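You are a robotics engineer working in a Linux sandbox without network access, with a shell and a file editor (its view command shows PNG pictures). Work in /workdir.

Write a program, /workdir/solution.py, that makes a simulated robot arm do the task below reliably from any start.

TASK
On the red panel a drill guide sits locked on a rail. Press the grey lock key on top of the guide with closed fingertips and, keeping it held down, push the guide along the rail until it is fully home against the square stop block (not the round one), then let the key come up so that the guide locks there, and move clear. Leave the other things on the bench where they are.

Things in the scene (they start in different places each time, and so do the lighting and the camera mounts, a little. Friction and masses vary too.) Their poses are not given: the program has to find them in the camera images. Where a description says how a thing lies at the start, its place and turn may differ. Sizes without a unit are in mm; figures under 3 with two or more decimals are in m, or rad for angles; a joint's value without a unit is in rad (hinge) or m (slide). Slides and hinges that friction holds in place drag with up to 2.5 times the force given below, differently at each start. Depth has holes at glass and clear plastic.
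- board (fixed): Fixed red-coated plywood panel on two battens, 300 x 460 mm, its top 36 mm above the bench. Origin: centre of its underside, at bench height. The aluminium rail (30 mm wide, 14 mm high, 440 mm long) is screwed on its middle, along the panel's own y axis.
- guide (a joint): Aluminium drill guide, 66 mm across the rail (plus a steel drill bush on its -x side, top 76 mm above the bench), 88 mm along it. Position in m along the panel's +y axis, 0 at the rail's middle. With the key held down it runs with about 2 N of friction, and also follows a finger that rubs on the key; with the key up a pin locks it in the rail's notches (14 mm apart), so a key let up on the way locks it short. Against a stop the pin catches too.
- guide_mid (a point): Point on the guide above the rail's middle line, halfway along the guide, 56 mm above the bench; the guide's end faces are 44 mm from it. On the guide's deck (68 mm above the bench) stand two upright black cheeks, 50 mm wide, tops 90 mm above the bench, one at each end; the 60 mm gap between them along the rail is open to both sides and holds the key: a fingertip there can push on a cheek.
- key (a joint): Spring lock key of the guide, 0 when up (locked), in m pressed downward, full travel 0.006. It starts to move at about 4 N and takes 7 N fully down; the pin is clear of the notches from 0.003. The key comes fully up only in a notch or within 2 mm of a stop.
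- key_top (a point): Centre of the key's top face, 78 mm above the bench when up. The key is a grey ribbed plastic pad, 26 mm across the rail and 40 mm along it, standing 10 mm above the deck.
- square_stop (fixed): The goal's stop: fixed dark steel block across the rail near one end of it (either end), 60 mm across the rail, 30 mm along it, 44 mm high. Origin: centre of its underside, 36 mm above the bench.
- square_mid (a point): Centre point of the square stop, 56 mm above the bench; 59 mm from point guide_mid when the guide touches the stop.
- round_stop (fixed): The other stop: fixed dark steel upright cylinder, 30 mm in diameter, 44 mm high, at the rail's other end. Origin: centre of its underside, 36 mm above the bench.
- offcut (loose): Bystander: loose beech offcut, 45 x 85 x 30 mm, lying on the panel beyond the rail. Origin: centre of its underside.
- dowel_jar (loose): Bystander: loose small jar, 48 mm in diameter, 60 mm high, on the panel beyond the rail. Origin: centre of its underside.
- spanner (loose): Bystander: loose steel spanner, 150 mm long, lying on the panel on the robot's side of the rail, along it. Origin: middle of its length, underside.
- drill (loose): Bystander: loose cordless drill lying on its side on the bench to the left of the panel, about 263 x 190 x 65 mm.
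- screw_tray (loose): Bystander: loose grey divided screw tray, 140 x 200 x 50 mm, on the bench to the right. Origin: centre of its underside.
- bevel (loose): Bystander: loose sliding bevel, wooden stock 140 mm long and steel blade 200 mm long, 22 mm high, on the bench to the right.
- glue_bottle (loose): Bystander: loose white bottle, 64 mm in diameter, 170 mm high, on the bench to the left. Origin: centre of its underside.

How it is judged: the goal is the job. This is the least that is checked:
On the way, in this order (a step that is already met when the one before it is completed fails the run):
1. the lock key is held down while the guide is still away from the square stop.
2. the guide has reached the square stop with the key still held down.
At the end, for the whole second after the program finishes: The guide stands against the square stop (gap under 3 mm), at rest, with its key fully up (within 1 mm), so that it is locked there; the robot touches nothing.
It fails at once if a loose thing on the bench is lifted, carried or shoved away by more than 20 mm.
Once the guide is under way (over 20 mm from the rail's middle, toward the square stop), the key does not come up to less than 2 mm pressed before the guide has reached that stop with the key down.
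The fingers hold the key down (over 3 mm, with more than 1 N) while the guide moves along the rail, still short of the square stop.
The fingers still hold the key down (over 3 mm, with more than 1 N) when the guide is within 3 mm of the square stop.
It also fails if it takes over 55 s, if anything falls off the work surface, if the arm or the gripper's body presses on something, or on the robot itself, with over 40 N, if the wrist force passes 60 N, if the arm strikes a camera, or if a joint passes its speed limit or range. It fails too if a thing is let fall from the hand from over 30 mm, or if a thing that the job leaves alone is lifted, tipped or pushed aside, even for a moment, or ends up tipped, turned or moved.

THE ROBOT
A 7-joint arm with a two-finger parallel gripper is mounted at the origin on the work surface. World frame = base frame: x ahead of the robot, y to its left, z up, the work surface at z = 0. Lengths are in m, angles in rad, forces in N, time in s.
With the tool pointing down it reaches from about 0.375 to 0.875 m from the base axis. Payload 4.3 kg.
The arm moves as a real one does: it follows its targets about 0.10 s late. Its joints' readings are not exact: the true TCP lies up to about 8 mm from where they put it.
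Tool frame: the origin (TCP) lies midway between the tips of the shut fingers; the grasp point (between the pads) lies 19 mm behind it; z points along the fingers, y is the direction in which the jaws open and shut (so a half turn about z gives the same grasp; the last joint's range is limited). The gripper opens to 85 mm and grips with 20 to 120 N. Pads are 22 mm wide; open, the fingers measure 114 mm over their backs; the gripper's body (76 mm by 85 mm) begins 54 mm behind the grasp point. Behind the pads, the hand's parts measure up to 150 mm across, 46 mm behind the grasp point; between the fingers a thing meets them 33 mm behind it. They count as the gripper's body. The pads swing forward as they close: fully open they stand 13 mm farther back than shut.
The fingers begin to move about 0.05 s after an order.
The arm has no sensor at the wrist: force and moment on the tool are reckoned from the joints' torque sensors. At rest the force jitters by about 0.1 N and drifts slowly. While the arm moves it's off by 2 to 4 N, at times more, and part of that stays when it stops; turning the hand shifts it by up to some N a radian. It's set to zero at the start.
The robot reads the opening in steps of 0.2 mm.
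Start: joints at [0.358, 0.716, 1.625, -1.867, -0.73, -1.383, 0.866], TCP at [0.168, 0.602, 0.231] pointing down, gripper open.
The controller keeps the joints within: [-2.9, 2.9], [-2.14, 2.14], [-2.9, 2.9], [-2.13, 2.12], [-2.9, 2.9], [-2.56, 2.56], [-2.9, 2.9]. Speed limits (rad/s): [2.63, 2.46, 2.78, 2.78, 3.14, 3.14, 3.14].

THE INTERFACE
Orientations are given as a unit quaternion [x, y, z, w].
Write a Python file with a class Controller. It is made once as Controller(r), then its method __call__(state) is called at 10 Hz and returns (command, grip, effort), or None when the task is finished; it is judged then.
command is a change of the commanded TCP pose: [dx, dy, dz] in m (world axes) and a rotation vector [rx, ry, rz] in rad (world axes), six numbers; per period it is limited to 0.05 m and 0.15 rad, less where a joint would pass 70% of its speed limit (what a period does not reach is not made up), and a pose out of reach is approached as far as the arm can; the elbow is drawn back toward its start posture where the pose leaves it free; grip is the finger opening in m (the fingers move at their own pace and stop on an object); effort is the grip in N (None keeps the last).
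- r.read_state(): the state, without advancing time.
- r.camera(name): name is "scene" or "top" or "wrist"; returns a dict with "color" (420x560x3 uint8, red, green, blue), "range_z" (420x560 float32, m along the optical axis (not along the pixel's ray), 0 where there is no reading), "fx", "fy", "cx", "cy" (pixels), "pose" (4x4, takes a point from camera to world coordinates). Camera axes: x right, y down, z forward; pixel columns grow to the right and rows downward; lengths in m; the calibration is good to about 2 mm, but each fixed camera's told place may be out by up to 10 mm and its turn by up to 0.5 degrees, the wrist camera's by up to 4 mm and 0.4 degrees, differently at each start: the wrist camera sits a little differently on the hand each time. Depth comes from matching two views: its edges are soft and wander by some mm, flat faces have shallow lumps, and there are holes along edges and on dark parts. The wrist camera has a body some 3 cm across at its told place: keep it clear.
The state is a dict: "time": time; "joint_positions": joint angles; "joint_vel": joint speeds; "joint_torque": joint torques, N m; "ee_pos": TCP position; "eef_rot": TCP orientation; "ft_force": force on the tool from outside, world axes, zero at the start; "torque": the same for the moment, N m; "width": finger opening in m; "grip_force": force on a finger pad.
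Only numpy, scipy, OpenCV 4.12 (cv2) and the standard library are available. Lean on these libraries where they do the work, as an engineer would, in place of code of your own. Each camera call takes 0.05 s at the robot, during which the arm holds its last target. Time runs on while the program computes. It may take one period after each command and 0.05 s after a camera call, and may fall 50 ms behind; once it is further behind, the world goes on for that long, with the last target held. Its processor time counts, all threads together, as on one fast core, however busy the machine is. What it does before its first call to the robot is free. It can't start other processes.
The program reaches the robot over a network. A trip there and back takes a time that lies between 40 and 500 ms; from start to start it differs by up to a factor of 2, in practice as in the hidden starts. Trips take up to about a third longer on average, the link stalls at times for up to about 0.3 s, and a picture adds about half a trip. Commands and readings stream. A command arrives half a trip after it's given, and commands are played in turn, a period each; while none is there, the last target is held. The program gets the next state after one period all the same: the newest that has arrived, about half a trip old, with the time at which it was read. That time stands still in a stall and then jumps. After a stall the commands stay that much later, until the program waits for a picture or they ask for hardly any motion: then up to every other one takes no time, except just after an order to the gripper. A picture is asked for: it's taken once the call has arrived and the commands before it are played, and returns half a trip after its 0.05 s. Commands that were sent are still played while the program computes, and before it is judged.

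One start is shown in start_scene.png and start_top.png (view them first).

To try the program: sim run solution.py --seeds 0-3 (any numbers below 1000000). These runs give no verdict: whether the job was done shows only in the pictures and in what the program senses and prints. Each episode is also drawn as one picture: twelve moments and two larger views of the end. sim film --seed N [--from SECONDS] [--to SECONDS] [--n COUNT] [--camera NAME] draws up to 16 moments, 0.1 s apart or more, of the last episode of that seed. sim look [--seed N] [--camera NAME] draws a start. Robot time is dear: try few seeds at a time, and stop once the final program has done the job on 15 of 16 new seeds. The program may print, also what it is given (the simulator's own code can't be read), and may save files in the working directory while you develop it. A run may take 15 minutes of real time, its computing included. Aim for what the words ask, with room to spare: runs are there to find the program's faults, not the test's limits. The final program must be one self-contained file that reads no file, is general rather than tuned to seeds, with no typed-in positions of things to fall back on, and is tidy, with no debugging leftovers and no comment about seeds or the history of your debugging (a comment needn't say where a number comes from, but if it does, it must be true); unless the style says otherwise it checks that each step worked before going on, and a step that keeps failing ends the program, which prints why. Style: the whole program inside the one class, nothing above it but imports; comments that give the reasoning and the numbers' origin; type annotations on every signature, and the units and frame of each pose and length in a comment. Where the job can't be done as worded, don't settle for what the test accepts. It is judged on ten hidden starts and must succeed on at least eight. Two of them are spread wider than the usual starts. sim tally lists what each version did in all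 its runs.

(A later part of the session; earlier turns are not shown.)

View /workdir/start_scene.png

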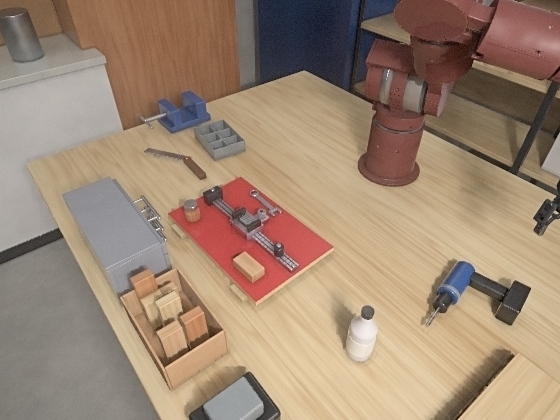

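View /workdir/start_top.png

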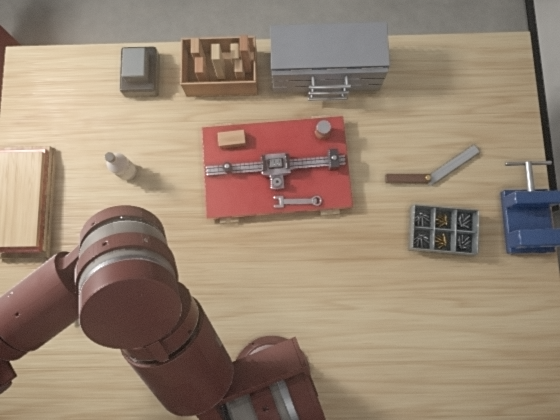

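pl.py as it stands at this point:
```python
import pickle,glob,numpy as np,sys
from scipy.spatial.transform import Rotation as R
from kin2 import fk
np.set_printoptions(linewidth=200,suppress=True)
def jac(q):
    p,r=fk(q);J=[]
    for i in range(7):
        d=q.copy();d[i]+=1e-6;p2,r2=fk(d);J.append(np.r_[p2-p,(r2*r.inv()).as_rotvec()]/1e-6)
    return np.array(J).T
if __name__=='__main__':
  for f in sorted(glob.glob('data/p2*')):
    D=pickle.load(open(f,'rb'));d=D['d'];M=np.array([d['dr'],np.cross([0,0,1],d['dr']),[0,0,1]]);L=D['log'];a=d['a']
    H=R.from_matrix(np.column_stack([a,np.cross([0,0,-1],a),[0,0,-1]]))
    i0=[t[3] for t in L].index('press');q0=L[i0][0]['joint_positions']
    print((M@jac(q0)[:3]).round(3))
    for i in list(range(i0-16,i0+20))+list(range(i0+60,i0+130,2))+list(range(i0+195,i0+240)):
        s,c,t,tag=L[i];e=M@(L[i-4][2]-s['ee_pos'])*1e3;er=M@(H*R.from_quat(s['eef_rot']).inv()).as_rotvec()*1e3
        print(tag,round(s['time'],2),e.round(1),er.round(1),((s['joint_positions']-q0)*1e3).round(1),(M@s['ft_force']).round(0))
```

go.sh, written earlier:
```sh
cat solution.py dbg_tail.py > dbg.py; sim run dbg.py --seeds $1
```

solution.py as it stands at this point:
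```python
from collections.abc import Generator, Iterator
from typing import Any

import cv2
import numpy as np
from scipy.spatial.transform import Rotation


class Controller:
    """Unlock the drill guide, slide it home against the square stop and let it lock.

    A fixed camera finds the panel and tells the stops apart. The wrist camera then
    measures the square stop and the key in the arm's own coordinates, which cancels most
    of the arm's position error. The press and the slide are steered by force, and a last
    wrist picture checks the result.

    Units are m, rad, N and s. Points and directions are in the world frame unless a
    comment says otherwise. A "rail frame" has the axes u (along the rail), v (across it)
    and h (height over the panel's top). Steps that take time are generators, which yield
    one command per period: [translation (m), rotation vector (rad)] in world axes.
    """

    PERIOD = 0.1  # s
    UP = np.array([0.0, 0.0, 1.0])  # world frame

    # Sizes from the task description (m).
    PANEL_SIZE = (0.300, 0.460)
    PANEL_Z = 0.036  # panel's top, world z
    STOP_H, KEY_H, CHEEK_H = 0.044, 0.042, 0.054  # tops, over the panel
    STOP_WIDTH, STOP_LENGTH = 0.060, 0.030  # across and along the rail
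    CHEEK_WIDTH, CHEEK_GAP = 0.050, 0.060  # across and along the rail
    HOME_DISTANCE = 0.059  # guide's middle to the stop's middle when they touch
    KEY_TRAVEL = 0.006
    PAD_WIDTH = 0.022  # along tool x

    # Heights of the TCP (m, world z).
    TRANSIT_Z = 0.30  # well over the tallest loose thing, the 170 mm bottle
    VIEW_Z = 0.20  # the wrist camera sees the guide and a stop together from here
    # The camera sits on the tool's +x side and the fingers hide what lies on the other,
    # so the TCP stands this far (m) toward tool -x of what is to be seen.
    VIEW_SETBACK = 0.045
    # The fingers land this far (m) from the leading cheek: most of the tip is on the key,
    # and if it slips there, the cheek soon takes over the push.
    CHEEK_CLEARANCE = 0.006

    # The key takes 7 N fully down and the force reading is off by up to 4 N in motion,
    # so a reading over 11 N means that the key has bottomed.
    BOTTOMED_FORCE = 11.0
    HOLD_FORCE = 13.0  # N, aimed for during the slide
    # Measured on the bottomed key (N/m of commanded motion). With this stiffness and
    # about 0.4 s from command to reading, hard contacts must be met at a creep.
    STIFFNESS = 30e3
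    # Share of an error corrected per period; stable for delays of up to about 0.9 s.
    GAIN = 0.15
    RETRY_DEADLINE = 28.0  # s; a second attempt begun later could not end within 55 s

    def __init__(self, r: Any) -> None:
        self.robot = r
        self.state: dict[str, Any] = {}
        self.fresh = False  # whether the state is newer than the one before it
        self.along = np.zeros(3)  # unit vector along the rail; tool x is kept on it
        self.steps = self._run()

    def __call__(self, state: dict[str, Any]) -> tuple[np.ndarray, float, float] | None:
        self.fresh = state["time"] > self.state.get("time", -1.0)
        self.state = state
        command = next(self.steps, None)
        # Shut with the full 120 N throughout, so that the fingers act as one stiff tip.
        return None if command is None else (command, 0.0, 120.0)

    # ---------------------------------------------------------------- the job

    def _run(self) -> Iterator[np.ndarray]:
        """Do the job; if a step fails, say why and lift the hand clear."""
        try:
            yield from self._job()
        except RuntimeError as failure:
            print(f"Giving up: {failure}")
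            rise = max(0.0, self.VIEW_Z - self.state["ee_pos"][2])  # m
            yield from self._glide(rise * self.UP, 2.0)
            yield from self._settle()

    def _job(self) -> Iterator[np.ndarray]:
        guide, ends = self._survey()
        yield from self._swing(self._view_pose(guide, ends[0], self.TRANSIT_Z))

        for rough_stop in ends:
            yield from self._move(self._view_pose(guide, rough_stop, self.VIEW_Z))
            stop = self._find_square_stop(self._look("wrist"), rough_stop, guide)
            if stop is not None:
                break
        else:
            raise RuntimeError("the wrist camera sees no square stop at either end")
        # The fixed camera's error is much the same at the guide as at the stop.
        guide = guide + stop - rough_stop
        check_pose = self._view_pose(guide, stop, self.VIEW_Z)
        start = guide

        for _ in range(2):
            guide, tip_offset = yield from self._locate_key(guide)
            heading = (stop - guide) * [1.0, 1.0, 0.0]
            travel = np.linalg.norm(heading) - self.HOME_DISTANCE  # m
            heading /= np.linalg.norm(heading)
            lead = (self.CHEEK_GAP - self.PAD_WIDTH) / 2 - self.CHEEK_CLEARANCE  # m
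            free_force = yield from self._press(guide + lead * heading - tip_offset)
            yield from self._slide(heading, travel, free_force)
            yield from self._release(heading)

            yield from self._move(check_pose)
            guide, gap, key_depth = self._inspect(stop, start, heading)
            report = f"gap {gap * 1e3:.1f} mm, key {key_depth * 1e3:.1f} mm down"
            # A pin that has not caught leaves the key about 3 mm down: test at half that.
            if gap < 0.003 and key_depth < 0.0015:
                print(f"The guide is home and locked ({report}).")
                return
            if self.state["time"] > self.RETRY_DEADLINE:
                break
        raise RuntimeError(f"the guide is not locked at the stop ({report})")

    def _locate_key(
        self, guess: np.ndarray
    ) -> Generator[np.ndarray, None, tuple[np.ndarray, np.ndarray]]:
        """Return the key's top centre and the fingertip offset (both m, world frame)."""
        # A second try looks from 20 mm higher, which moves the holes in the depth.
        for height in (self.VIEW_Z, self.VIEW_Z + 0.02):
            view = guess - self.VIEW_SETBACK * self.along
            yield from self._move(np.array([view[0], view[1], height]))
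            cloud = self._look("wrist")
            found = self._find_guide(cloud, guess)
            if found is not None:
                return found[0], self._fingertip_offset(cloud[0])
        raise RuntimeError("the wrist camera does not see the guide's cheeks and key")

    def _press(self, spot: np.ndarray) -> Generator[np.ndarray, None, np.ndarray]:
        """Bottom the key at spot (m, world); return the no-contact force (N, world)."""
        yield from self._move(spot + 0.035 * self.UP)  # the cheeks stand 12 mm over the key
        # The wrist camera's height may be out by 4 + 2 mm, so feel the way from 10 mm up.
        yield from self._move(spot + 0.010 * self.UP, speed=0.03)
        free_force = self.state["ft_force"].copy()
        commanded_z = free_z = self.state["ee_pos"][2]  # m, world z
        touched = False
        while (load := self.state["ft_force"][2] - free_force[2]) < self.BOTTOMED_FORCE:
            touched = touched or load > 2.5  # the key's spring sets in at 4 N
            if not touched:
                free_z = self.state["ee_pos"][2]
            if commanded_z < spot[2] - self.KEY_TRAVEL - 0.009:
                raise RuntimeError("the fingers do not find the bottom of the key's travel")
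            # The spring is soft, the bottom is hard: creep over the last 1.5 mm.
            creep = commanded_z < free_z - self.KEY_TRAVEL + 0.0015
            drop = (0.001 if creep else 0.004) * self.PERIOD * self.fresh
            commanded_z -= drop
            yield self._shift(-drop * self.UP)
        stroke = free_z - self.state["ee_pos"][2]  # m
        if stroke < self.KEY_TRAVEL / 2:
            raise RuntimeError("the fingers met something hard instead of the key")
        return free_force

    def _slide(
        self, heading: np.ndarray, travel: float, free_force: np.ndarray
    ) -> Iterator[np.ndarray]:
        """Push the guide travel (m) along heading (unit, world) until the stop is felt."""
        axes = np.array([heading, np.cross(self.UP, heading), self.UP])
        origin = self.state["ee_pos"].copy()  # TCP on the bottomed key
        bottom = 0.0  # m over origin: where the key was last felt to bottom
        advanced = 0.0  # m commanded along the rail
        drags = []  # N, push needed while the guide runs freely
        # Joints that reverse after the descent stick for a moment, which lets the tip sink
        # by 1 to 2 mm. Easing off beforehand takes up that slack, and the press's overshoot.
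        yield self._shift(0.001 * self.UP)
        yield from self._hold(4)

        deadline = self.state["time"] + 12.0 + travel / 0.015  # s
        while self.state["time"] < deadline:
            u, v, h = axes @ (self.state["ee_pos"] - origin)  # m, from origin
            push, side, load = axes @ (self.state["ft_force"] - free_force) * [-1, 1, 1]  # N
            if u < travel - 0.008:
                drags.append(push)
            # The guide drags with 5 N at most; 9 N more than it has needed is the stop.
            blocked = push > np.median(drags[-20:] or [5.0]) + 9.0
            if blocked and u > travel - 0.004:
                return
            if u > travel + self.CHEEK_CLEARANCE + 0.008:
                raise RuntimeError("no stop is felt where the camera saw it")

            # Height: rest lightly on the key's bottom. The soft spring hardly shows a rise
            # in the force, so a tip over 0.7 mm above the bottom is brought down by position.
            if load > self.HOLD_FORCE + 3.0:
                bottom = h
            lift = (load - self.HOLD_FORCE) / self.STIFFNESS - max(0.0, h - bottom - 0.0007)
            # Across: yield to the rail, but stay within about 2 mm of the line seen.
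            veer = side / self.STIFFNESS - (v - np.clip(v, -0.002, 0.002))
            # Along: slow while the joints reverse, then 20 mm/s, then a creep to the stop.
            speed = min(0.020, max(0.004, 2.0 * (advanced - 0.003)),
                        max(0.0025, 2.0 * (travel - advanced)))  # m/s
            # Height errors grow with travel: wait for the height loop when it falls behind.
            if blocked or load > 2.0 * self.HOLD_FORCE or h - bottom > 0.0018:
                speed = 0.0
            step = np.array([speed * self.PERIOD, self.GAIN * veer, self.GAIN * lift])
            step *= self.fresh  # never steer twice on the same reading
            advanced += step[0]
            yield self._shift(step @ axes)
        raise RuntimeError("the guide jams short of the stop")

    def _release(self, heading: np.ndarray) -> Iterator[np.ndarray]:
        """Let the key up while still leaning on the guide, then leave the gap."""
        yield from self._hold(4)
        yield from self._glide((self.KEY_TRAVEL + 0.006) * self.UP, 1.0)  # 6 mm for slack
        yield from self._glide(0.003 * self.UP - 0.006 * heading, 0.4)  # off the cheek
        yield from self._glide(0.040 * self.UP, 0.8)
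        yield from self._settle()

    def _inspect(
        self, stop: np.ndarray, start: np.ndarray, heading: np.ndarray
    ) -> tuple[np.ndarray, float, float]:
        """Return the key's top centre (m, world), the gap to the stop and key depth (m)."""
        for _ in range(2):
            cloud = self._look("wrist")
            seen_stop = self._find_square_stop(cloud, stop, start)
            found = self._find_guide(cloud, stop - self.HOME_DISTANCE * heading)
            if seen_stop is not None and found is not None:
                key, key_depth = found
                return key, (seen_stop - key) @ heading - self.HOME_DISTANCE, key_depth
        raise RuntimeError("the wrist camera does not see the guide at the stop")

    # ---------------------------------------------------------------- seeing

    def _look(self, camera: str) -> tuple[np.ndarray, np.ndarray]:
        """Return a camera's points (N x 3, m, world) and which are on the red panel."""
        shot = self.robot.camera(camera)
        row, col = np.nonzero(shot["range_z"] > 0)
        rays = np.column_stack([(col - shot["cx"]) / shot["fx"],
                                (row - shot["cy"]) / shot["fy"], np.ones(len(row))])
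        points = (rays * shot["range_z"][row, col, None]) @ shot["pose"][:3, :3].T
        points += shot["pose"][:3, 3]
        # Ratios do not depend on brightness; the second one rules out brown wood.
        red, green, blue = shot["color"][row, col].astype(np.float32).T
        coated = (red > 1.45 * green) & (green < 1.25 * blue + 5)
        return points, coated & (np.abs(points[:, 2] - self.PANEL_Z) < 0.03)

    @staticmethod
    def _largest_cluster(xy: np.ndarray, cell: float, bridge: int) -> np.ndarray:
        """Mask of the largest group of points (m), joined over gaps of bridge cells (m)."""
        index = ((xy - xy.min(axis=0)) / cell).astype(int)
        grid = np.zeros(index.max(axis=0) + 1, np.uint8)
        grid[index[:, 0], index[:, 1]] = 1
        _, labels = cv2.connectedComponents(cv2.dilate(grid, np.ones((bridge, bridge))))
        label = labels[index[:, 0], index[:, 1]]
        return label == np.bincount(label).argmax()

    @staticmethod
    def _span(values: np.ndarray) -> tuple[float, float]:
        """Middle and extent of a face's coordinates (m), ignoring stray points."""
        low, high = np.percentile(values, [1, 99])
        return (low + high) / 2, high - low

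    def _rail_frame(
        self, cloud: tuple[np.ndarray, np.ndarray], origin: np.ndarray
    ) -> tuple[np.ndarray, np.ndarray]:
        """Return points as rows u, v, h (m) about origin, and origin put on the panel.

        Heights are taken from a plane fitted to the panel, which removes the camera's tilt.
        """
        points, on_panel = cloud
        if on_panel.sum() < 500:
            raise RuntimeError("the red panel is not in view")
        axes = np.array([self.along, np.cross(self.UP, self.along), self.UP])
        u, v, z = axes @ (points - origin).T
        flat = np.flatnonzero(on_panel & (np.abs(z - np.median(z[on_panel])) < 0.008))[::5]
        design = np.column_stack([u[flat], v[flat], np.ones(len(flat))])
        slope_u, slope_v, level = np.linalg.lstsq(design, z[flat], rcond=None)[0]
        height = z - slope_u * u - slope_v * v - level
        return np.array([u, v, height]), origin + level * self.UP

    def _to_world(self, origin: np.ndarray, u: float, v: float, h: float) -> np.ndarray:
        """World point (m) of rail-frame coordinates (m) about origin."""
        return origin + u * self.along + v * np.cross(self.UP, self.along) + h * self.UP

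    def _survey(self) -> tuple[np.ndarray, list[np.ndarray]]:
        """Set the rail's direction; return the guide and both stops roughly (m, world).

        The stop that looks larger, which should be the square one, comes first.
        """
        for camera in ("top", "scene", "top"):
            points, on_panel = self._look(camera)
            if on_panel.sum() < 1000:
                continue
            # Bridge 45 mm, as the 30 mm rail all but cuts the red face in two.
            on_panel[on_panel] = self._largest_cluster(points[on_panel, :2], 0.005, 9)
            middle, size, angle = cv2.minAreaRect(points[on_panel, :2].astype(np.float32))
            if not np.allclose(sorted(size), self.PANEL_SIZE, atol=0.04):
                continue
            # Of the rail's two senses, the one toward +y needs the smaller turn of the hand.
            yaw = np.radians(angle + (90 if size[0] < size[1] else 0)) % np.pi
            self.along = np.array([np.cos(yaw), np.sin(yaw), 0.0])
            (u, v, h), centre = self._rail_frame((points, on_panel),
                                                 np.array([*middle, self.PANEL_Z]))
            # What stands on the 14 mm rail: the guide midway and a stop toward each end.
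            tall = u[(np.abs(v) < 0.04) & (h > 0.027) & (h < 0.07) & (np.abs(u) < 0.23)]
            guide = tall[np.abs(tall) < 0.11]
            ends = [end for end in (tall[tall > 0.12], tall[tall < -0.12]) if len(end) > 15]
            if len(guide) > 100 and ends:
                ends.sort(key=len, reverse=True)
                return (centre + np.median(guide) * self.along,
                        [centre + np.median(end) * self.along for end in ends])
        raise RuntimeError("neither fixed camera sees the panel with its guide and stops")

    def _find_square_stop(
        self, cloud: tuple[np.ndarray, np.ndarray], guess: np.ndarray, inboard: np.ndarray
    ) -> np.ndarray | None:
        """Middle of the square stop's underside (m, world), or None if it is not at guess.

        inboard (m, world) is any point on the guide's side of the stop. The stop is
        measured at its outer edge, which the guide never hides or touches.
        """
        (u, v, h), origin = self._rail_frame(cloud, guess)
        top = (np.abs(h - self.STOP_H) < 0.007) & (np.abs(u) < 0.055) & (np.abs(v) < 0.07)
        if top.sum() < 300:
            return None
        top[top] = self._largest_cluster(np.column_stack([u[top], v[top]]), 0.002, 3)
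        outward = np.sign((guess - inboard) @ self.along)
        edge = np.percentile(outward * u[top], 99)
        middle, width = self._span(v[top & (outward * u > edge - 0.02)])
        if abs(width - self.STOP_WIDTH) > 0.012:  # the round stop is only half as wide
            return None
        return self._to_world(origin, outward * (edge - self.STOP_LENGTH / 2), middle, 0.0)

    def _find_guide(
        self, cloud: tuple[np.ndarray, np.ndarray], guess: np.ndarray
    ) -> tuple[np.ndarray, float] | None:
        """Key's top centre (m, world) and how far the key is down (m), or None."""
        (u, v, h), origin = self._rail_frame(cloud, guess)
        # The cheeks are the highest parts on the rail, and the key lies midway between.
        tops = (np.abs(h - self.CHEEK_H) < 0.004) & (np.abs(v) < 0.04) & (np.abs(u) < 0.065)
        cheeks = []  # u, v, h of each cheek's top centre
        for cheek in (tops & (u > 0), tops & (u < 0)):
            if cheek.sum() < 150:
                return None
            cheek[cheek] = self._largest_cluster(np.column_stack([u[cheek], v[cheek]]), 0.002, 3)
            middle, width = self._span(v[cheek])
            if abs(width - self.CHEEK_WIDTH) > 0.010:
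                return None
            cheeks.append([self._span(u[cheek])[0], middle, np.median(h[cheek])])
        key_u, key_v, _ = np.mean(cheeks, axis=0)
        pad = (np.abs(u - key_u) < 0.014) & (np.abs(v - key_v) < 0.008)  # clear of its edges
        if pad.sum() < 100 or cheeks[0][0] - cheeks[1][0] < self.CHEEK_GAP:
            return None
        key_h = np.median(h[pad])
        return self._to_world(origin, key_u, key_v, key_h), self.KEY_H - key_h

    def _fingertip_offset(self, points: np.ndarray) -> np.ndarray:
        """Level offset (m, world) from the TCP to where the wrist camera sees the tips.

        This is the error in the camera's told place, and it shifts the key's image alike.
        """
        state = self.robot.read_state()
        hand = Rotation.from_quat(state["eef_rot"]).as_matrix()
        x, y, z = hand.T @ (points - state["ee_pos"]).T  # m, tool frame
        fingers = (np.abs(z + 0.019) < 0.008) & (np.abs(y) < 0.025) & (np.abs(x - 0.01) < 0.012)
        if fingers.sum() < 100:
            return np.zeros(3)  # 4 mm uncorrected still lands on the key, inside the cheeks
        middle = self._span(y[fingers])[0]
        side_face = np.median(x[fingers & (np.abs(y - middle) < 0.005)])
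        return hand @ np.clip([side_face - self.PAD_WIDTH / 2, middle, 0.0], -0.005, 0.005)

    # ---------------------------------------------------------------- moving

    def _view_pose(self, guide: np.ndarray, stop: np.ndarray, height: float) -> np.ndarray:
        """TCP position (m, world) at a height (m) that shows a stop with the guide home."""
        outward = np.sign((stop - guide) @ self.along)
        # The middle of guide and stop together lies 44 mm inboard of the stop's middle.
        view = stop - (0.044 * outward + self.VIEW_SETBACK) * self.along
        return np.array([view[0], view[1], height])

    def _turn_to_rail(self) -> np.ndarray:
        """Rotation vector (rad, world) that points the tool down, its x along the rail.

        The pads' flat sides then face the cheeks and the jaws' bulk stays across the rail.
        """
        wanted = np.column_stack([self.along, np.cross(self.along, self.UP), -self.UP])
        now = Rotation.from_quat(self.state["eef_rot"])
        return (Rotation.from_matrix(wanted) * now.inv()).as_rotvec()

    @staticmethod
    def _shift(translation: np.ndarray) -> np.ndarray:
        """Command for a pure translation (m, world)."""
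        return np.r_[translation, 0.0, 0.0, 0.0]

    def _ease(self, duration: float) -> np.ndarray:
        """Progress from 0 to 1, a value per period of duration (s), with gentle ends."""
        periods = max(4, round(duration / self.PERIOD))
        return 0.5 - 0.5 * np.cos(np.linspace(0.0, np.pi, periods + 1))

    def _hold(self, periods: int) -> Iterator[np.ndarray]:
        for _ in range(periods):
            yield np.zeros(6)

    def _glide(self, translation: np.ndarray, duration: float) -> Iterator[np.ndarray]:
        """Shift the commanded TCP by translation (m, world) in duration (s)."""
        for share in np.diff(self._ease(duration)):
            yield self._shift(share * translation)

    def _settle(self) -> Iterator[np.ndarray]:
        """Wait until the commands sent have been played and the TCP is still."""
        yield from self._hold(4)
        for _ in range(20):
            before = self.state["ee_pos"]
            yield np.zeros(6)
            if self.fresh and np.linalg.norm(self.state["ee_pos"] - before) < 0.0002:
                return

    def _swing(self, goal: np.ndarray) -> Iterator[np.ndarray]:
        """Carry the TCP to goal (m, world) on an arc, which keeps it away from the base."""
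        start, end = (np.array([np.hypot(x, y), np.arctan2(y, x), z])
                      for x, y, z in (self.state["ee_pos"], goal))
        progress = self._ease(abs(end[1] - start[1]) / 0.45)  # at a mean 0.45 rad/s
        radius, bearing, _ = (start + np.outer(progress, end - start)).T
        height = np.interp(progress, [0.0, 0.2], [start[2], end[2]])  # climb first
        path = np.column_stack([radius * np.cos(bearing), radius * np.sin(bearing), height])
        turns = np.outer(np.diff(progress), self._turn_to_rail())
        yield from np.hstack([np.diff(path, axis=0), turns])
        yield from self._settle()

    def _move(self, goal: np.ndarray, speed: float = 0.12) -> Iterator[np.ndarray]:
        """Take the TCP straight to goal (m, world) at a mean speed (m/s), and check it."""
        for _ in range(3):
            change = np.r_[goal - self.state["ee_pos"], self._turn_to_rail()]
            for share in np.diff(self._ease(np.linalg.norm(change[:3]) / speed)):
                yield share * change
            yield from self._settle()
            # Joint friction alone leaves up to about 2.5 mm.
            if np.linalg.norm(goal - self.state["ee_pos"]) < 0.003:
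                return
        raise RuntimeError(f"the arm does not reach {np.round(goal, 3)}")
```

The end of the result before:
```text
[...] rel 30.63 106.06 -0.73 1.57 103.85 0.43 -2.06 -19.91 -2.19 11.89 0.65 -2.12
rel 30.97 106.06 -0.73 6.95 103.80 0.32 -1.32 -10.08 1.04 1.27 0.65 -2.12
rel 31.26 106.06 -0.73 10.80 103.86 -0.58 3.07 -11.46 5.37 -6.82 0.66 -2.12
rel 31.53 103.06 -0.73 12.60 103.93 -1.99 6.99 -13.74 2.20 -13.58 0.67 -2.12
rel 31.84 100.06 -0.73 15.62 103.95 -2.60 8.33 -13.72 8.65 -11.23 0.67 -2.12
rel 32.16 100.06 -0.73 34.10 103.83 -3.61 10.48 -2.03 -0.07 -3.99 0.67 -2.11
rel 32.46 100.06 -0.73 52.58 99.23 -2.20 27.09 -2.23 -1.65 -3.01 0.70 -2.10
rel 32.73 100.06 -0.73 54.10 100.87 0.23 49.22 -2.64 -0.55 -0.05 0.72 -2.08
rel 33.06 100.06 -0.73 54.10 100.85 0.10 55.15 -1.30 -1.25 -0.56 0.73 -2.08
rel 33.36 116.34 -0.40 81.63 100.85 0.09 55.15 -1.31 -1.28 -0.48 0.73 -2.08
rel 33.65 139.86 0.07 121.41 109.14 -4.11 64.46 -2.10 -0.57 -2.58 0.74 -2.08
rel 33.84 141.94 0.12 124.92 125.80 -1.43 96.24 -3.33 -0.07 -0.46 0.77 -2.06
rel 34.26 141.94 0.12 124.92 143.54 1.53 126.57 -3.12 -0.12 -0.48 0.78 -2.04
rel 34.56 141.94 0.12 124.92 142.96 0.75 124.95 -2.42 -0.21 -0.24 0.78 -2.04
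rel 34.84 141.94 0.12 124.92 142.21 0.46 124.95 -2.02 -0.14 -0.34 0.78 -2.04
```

```bash
cd /workdir; python3 - <<'E'
s=open('solution.py').read()
def rep(a,b):
    global s
    assert s.count(a)==1,a
    s=s.replace(a,b)
rep("""        # by 1 to 2 mm. Easing off beforehand takes up that slack, and the press's overshoot.
        yield self._shift(0.001 * self.UP)""","""        # by a measured 1 to 3 mm. Easing off by the middle of that takes up the slack.
        yield self._shift(0.002 * self.UP)""")
rep("""            # The guide drags with 5 N at most; 9 N more than it has needed is the stop.
            blocked = push > np.median(drags[-20:] or [5.0]) + 9.0
""","""            # The guide drags with 5 N at most, read as up to 9 N. Another 9 N on top of
            # what it has lately needed is too much for a reading error: it has met something.
            blocked = push > min(np.median(drags[-20:] or [9.0]), 9.0) + 9.0
""")
rep("0.003 * self.UP - 0.006 * heading, 0.4)","0.003 * self.UP - 0.010 * heading, 0.6)")
rep("""        pad = (np.abs(u - key_u) < 0.014) & (np.abs(v - key_v) < 0.008)  # clear of its edges
""","""        # The key's face, clear of its soft edges and without the fingers that hang over it.
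        pad = (np.abs(u - key_u) < 0.014) & (np.abs(v - key_v) < 0.008) & (h < self.CHEEK_H)
""")
rep("edge = np.percentile(outward * u[top], 99)","edge = np.percentile(outward * u[top], 99) + 0.001  # soft edges shave off about 1 mm")
rep("if gap < 0.003 and key_depth < 0.0015:","if gap < 0.0025 and abs(key_depth) < 0.0015:")
open('solution.py','w').write(s)
E
cat > near_tail.py <<'E'

Base=Controller
class Controller(Base):
    pk=(0,)
    def __call__(s,st):
        v=abs(st['joint_vel'])/[2.63,2.46,2.78,2.78,3.14,3.14,3.14]
        if v.max()>.5: print('fast',st['time'],v.round(2),st['ee_pos'].round(3),st['joint_positions'].round(2))
        return Base.__call__(s,st)
    def _job(s):
        s.along=np.array([-np.sin(.7),np.cos(.7),0])
        yield from s._swing(np.array([.43,.05,.3]))
        yield from s._move(np.array([.43,.05,.2])); print('a',s.state['time'],s.state['joint_positions'].round(2))
        yield from s._move(np.array([.49,-.04,.2]));print('b',s.state['time'],s.state['joint_positions'].round(2))
        p=np.array([.45,0,.125]); yield from s._move(p);print('c',s.state['time'],s.state['joint_positions'].round(2))
        H=[]
        for k in range(75):
            if k<65: p=p+.002*s.along
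            H.append(p); yield s._shift(.002*s.along*(k<65))
            if k%5==4: print(k,round(np.hypot(*p[:2]),3),((s.state['ee_pos']-H[k-3])*1e3).round(1),s._turn_to_rail().round(3),s.state['joint_positions'].round(2))
E
cat solution.py near_tail.py > near.py; sim run near.py --seeds 6; sh go.sh 0-3
```

```text
seed 6: ran (10.94 s)
  peaks (forces smoothed over 0.04 s; joint_speed as a share of its limit): {'wrist_N': 4.06, 'joint_speed': 0.91}
  printed:
    fast 1.95 [0.38 0.16 0.02 0.06 0.18 0.22 0.56] [0.434 0.238 0.301] [-0.8   0.76  2.27 -2.12 -0.55 -1.56 -0.35]
    fast 2.0417 [0.49 0.54 0.14 0.   0.37 0.49 0.64] [0.431 0.224 0.3  ] [-0.9   0.68  2.25 -2.13 -0.46 -1.44 -0.53]
    fast 2.1417 [0.61 0.89 0.   0.   0.4  0.34 0.67] [0.433 0.199 0.302] [-1.05  0.5   2.22 -2.13 -0.34 -1.31 -0.73]
    fast 2.225 [0.7  0.8  0.25 0.   0.36 0.25 0.54] [0.435 0.172 0.305] [-1.19  0.32  2.25 -2.13 -0.24 -1.23 -0.9 ]
    fast 2.3333 [0.7  0.34 0.51 0.   0.2  0.1  0.37] [0.436 0.146 0.304] [-1.39  0.17  2.37 -2.13 -0.14 -1.18 -1.05]
    fast 2.4333 [0.63 0.07 0.51 0.   0.11 0.05 0.26] [0.433 0.127 0.303] [-1.57  0.12  2.52 -2.13 -0.09 -1.15 -1.15]
    Giving up: the arm does not reach [0.43 0.05 0.2 ]
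seed 6 drawn, picture: /workdir/pics/film_14_6.png
1 run
seed 0: ran (35.48 s)
  peaks (forces smoothed over 0.04 s; joint_speed as a share of its limit): {'wrist_N': 22.09, 'joint_speed': 0.31}
  printed:
    guide [ 0.596 -0.077  0.04 ] yaw 57.0 ends [np.float64(-0.172), np.float64(0.192)] t 0.2083
    tip [ 1.1 -3.   0. ]
    data/log_57750.txt press 9.2-18.0 [ 0.1  0.  -5.6]
    slide end 28.9 travel 114.0 over -0.7 v 0.0 0.7 h -0.2 0.4 Fz [ 6. 13. 20.] Fv 12.0 q34 [ 0.89 -2.12] rot [-0.001  0.003 -0.007]
    The guide is home and locked (gap 1.4 mm, key -0.4 mm down).
seed 1: ran (34.44 s)
  peaks (forces smoothed over 0.04 s; joint_speed as a share of its limit): {'wrist_N': 20.22, 'joint_speed': 0.79}
  printed:
    guide [0.565 0.027 0.036] yaw 121.0 ends [np.float64(0.173), np.float64(-0.167)] t 0.1917
    tip [-0.5 -1.4 -0. ]
    data/log_56411.txt press 9.3-18.0 [ 0.1 -0.  -6.8]
    slide end 27.8 travel 111.9 over 0.4 v -0.2 0.0 h -0.2 0.0 Fz [ 7. 13. 19.] Fv 6.0 q34 [ 0.62 -2.12] rot [ 0.003 -0.    -0.003]
    The guide is home and locked (gap -0.7 mm, key 0.0 mm down).
seed 2: ran (34.02 s)
  peaks (forces smoothed over 0.04 s; joint_speed as a share of its limit): {'wrist_N': 23.99, 'joint_speed': 0.27}
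  printed:
    guide [ 0.619 -0.034  0.046] yaw 79.0 ends [np.float64(0.184), np.float64(-0.189)] t 0.25
    tip [ 1.2 -2.7 -0. ]
    data/log_60636.txt press 8.5-17.4 [-1.2 -0.7 -5.3]
    slide end 27.1 travel 128.1 over 0.6 v -0.0 1.6 h -0.1 0.3 Fz [ 4. 13. 16.] Fv 12.0 q34 [ 1.42 -1.96] rot [ 0.001  0.    -0.004]
    The guide is home and locked (gap -0.5 mm, key -0.2 mm down).
seed 3: ran (33.17 s)
  peaks (forces smoothed over 0.04 s; joint_speed as a share of its limit): {'wrist_N': 28.56, 'joint_speed': 0.58}
  printed:
    guide [0.554 0.027 0.048] yaw 99.0 ends [np.float64(0.167), np.float64(-0.163)] t 0.1667
    tip [1.1 0.7 0. ]
    data/log_54782.txt press 6.9-15.4 [ 0.4  0.8 -7. ]
    slide end 26.7 travel 112.8 over 4.6 v -0.4 0.2 h -0.1 0.8 Fz [ 5. 12. 20.] Fv 8.0 q34 [ 0.91 -2.11] rot [-0.001  0.     0.001]
    The guide is home and locked (gap -0.1 mm, key -0.1 mm down).
seed 0 drawn, picture: /workdir/pics/film_18_0.png
seed 1 drawn, picture: /workdir/pics/film_18_1.png
seed 2 drawn, picture: /workdir/pics/film_18_2.png
seed 3 drawn, picture: /workdir/pics/film_18_3.png
4 run
```

```bash
cd /workdir; cat > ns.py <<'E'
from pl import *
from scipy.optimize import least_squares
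q0=np.array([0.358,0.716,1.625,-1.867,-0.73,-1.383,0.866])
for z in (.075,.15,.2,.3,.4):
  out=[]
  for q3 in (2.4,2.2,2.,1.8,1.6,1.4,1.2,.8,.4,0):
    def Q(x): return np.array([x[0],x[1],q3,-2.13,x[2],x[3],0])
    def f(x):
        p,r=fk(Q(x));return np.r_[p[1],p[2]-z,r.apply([0,0,1])[:2]]
    s=least_squares(f,[-.9,.7,-.5,-1.2]);out.append(fk(Q(s.x))[0][0] if s.cost<1e-9 else np.nan)
  print(z,np.round(out,3))
for f in sorted(glob.glob('data/p1*'))[::2]+sorted(glob.glob('data/p2*'))[1:]:
    L=pickle.load(open(f,'rb'))['log'];print(f)
    for i in range(2,min(len(L)-3,110),3):
        a,b=L[i][0],L[i+2][0];q=(a['joint_positions']+b['joint_positions'])/2;dq=(b['joint_positions']-a['joint_positions'])/max(1e-3,b['time']-a['time'])
        n=np.linalg.svd(jac(q))[2][-1];n*=np.sign(n[2])
        print(round(a['time'],1),q.round(2),'r %.3f z %.3f'%(np.hypot(*a['ee_pos'][:2]),a['ee_pos'][2]),'null v %.3f pull %.3f |dq| %.2f v %.3f'%(n@dq,n@(q0-q),np.linalg.norm(dq-n*(n@dq)),np.linalg.norm(b['ee_pos']-a['ee_pos'])*5))
E
python3 ns.py
```

```text
0.075 [0.583 0.59  0.593 0.593 0.589 0.581 0.57  0.536 0.489 0.432]
0.15 [0.568 0.574 0.576 0.573 0.567 0.556 0.542 0.505 0.46  0.41 ]
0.2 [0.55  0.555 0.556 0.551 0.542 0.529 0.513 0.477 0.434 0.387]
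0.3 [0.464 0.479   nan   nan   nan 0.429 0.424 0.397 0.357 0.314]
0.4 [  nan   nan   nan   nan   nan   nan   nan 0.245 0.217 0.163]
data/p1_51794.pkl
0.7 [ 0.35  0.71  1.63 -1.87 -0.73 -1.38  0.86] r 0.625 z 0.231 null v 0.008 pull -0.001 |dq| 0.06 v 0.016
1.0 [ 0.29  0.69  1.66 -1.92 -0.7  -1.36  0.84] r 0.618 z 0.232 null v -0.004 pull 0.001 |dq| 0.59 v 0.143
1.3 [ 0.13  0.63  1.75 -2.01 -0.65 -1.32  0.78] r 0.589 z 0.237 null v -0.025 pull 0.017 |dq| 0.99 v 0.247
1.6 [-0.08  0.5   1.81 -2.11 -0.5  -1.21  0.57] r 0.545 z 0.244 null v -1.905 pull 0.211 |dq| 1.45 v 0.227
1.9 [-0.12  0.15  1.43 -2.13 -0.19 -1.02  0.02] r 0.501 z 0.251 null v -1.918 pull 0.100 |dq| 1.84 v 0.416
2.2 [-0.11  0.05  1.1  -2.13 -0.07 -1.   -0.4 ] r 0.462 z 0.264 null v -0.301 pull 0.008 |dq| 1.30 v 0.290
2.5 [-0.22  0.04  0.99 -2.12 -0.04 -1.01 -0.67] r 0.445 z 0.268 null v 0.041 pull -0.035 |dq| 1.00 v 0.279
2.8 [-0.36  0.06  0.91 -2.06 -0.06 -1.05 -0.92] r 0.450 z 0.279 null v -0.000 pull 0.022 |dq| 0.90 v 0.316
3.1 [-0.47  0.11  0.86 -1.99 -0.1  -1.09 -1.09] r 0.471 z 0.288 null v 0.003 pull 0.164 |dq| 0.63 v 0.230
3.4 [-0.54  0.15  0.85 -1.93 -0.13 -1.12 -1.18] r 0.496 z 0.294 null v 0.067 pull 0.272 |dq| 0.39 v 0.117
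3.7 [-0.59  0.17  0.87 -1.9  -0.15 -1.13 -1.21] r 0.511 z 0.298 null v 0.178 pull 0.295 |dq| 0.08 v 0.026
4.0 [-0.62  0.17  0.91 -1.9  -0.16 -1.14 -1.2 ] r 0.517 z 0.299 null v 0.151 pull 0.257 |dq| 0.01 v 0.007
4.3 [-0.65  0.17  0.95 -1.91 -0.16 -1.14 -1.19] r 0.515 z 0.299 null v 0.078 pull 0.204 |dq| 0.00 v 0.002
5.0 [-0.67  0.17  0.97 -1.93 -0.17 -1.12 -1.18] r 0.514 z 0.298 null v 0.118 pull 0.187 |dq| 0.18 v 0.047
5.3 [-0.68  0.2   0.98 -1.97 -0.2  -1.07 -1.16] r 0.515 z 0.279 null v 0.049 pull 0.273 |dq| 0.39 v 0.106
5.6 [-0.67  0.27  0.96 -2.03 -0.27 -0.97 -1.11] r 0.516 z 0.243 null v -0.038 pull 0.457 |dq| 0.58 v 0.160
5.9 [-0.63  0.34  0.91 -2.08 -0.35 -0.88 -1.07] r 0.516 z 0.196 null v -0.177 pull 0.660 |dq| 0.51 v 0.136
6.2 [-0.58  0.38  0.85 -2.1  -0.39 -0.82 -1.05] r 0.517 z 0.161 null v -0.154 pull 0.796 |dq| 0.22 v 0.053
6.5 [-0.57  0.39  0.83 -2.1  -0.4  -0.81 -1.04] r 0.517 z 0.150 null v 0.000 pull 0.830 |dq| 0.00 v 0.000
data/p1_58209.pkl
0.6 [ 0.35  0.71  1.63 -1.87 -0.73 -1.38  0.87] r 0.625 z 0.231 null v 0.011 pull -0.001 |dq| 0.10 v 0.021
0.9 [ 0.28  0.68  1.66 -1.92 -0.7  -1.35  0.86] r 0.616 z 0.232 null v -0.003 pull 0.001 |dq| 0.61 v 0.164
1.2 [ 0.1   0.61  1.75 -2.02 -0.63 -1.3   0.83] r 0.584 z 0.237 null v -0.028 pull 0.015 |dq| 1.03 v 0.256
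1.5 [-0.13  0.47  1.81 -2.11 -0.48 -1.19  0.66] r 0.540 z 0.245 null v -1.733 pull 0.175 |dq| 1.45 v 0.245
1.8 [-0.23  0.13  1.45 -2.13 -0.17 -1.01  0.17] r 0.497 z 0.255 null v -1.124 pull -0.052 |dq| 1.53 v 0.378
2.1 [-0.34  0.07  1.26 -2.12 -0.08 -1.01 -0.13] r 0.471 z 0.265 null v 0.079 pull -0.211 |dq| 1.04 v 0.389
2.4 [-0.5   0.09  1.17 -2.07 -0.1  -1.04 -0.31] r 0.472 z 0.273 null v -0.006 pull -0.184 |dq| 0.82 v 0.336
2.7 [-0.63  0.16  1.12 -1.98 -0.17 -1.1  -0.41] r 0.499 z 0.283 null v 0.009 pull 0.002 |dq| 0.70 v 0.288
3.0 [-0.72  0.25  1.1  -1.88 -0.24 -1.16 -0.46] r 0.535 z 0.291 null v 0.147 pull 0.164 |dq| 0.56 v 0.232
3.3 [-0.79  0.31  1.14 -1.81 -0.3  -1.21 -0.46] r 0.568 z 0.297 null v 0.285 pull 0.233 |dq| 0.27 v 0.087
3.6 [-0.84  0.33  1.2  -1.8  -0.33 -1.23 -0.44] r 0.581 z 0.299 null v 0.253 pull 0.226 |dq| 0.04 v 0.023
3.9 [-0.87  0.34  1.25 -1.81 -0.34 -1.24 -0.42] r 0.584 z 0.303 null v 0.248 pull 0.205 |dq| 0.03 v 0.012
4.2 [-0.91  0.35  1.31 -1.82 -0.36 -1.25 -0.4 ] r 0.581 z 0.300 null v 0.096 pull 0.189 |dq| 0.00 v 0.004
4.9 [-0.94  0.36  1.35 -1.84 -0.38 -1.24 -0.37] r 0.581 z 0.298 null v 0.230 pull 0.189 |dq| 0.20 v 0.054
5.2 [-0.95  0.4   1.37 -1.9  -0.43 -1.19 -0.33] r 0.579 z 0.275 null v 0.129 pull 0.221 |dq| 0.44 v 0.116
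5.5 [-0.93  0.46  1.34 -1.97 -0.5  -1.11 -0.27] r 0.577 z 0.236 null v 0.004 pull 0.255 |dq| 0.53 v 0.151
5.8 [-0.9   0.52  1.29 -2.03 -0.58 -1.04 -0.23] r 0.574 z 0.192 null v -0.022 pull 0.283 |dq| 0.46 v 0.135
6.1 [-0.88  0.55  1.25 -2.06 -0.63 -1.   -0.2 ] r 0.571 z 0.157 null v -0.018 pull 0.297 |dq| 0.15 v 0.036
6.4 [-0.87  0.56  1.24 -2.06 -0.64 -0.99 -0.19] r 0.571 z 0.150 null v 0.000 pull 0.299 |dq| 0.00 v 0.000
data/p2_58527.pkl
0.6 [ 0.36  0.72  1.63 -1.87 -0.73 -1.38  0.87] r 0.625 z 0.231 null v 0.009 pull -0.001 |dq| 0.04 v 0.008
0.9 [ 0.32  0.7   1.65 -1.9  -0.71 -1.37  0.87] r 0.620 z 0.232 null v -0.002 pull 0.000 |dq| 0.35 v 0.086
1.2 [ 0.23  0.65  1.69 -1.97 -0.67 -1.33  0.87] r 0.600 z 0.233 null v 0.005 pull 0.002 |dq| 0.58 v 0.130
1.5 [ 0.1   0.59  1.77 -2.06 -0.61 -1.28  0.85] r 0.569 z 0.236 null v -0.060 pull 0.021 |dq| 0.84 v 0.155
1.8 [ 0.02  0.35  1.61 -2.13 -0.38 -1.09  0.58] r 0.527 z 0.237 null v -3.002 pull 0.241 |dq| 1.17 v 0.252
2.1 [ 0.22  0.12  1.08 -2.13 -0.15 -0.96  0.2 ] r 0.486 z 0.250 null v -1.814 pull 0.331 |dq| 1.01 v 0.222
2.4 [ 0.39  0.09  0.67 -2.13 -0.07 -0.95 -0.05] r 0.442 z 0.247 null v -1.135 pull 0.656 |dq| 0.86 v 0.254
2.7 [ 0.43  0.07  0.4  -2.13 -0.04 -0.95 -0.26] r 0.406 z 0.251 null v -0.451 pull 0.859 |dq| 0.82 v 0.260
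3.0 [ 0.33  0.06  0.26 -2.12 -0.02 -0.96 -0.46] r 0.386 z 0.255 null v 0.035 pull 0.898 |dq| 0.84 v 0.294
3.3 [ 0.2   0.08  0.18 -2.08 -0.02 -0.98 -0.64] r 0.385 z 0.262 null v -0.000 pull 0.930 |dq| 0.80 v 0.256
3.6 [ 0.08  0.13  0.11 -2.02 -0.02 -1.   -0.79] r 0.400 z 0.266 null v -0.001 pull 1.030 |dq| 0.72 v 0.230
3.9 [-0.02  0.17  0.08 -1.95 -0.02 -1.02 -0.9 ] r 0.424 z 0.270 null v 0.077 pull 1.118 |dq| 0.63 v 0.114
4.2 [-0.16  0.21  0.1  -1.89 -0.02 -1.04 -0.98] r 0.452 z 0.273 null v 0.156 pull 1.131 |dq| 0.21 v 0.070
4.5 [-0.27  0.23  0.18 -1.86 -0.05 -1.06 -1.  ] r 0.466 z 0.276 null v 0.580 pull 1.045 |dq| 0.39 v 0.154
4.8 [-0.43  0.24  0.3  -1.84 -0.08 -1.08 -1.  ] r 0.491 z 0.278 null v 0.593 pull 0.882 |dq| 0.20 v 0.071
5.0 [-0.54  0.23  0.41 -1.84 -0.1  -1.08 -0.98] r 0.503 z 0.279 null v 0.515 pull 0.719 |dq| 0.06 v 0.028
5.4 [-0.62  0.22  0.51 -1.87 -0.12 -1.08 -0.96] r 0.508 z 0.280 null v 0.389 pull 0.561 |dq| 0.01 v 0.005
5.7 [-0.69  0.21  0.59 -1.89 -0.13 -1.08 -0.94] r 0.507 z 0.280 null v 0.295 pull 0.442 |dq| 0.01 v 0.005
6.0 [-0.73  0.2   0.65 -1.9  -0.14 -1.08 -0.92] r 0.506 z 0.279 null v 0.232 pull 0.362 |dq| 0.09 v 0.021
6.3 [-0.75  0.24  0.67 -1.97 -0.19 -0.99 -0.88] r 0.507 z 0.261 null v 0.097 pull 0.425 |dq| 0.59 v 0.185
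6.6 [-0.74  0.3   0.66 -2.02 -0.23 -0.91 -0.84] r 0.504 z 0.209 null v -0.045 pull 0.559 |dq| 0.18 v 0.053
6.9 [-0.73  0.3   0.66 -2.02 -0.24 -0.9  -0.84] r 0.505 z 0.199 null v -0.000 pull 0.580 |dq| 0.01 v 0.005
7.2 [-0.73  0.3   0.66 -2.02 -0.24 -0.9  -0.84] r 0.505 z 0.199 null v -0.001 pull 0.579 |dq| 0.00 v 0.005
7.7 [-0.7   0.31  0.67 -2.   -0.25 -0.9  -0.79] r 0.509 z 0.201 null v -0.004 pull 0.600 |dq| 0.52 v 0.168
8.0 [-0.61  0.36  0.7  -1.94 -0.29 -0.94 -0.65] r 0.537 z 0.202 null v 0.075 pull 0.677 |dq| 0.62 v 0.220
8.3 [-0.59  0.39  0.75 -1.91 -0.32 -0.96 -0.59] r 0.561 z 0.201 null v 0.210 pull 0.675 |dq| 0.03 v 0.007
8.6 [-0.62  0.39  0.79 -1.92 -0.33 -0.96 -0.57] r 0.560 z 0.200 null v 0.161 pull 0.627 |dq| 0.01 v 0.004
8.9 [-0.65  0.39  0.82 -1.93 -0.34 -0.97 -0.56] r 0.559 z 0.201 null v 0.049 pull 0.593 |dq| 0.00 v 0.003
9.6 [-0.65  0.4   0.84 -1.94 -0.37 -0.95 -0.52] r 0.559 z 0.200 null v 0.118 pull 0.590 |dq| 0.28 v 0.084
9.9 [-0.61  0.47  0.83 -1.96 -0.45 -0.9  -0.44] r 0.566 z 0.172 null v 0.052 pull 0.661 |dq| 0.63 v 0.186
10.2 [-0.56  0.55  0.8  -1.97 -0.53 -0.84 -0.36] r 0.574 z 0.126 null v 0.004 pull 0.721 |dq| 0.41 v 0.114
10.5 [-0.54  0.58  0.79 -1.97 -0.56 -0.83 -0.33] r 0.579 z 0.103 null v 0.009 pull 0.735 |dq| 0.02 v 0.003
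10.8 [-0.54  0.58  0.79 -1.97 -0.56 -0.83 -0.33] r 0.580 z 0.103 null v 0.023 pull 0.732 |dq| 0.01 v 0.007
11.2 [-0.54  0.58  0.8  -1.97 -0.56 -0.83 -0.33] r 0.581 z 0.104 null v 0.014 pull 0.726 |dq| 0.00 v 0.002
11.4 [-0.54  0.58  0.8  -1.97 -0.57 -0.82 -0.32] r 0.581 z 0.104 null v 0.035 pull 0.724 |dq| 0.11 v 0.025
11.7 [-0.53  0.61  0.78 -1.98 -0.59 -0.8  -0.3 ] r 0.581 z 0.092 null v -0.020 pull 0.737 |dq| 0.18 v 0.057
```

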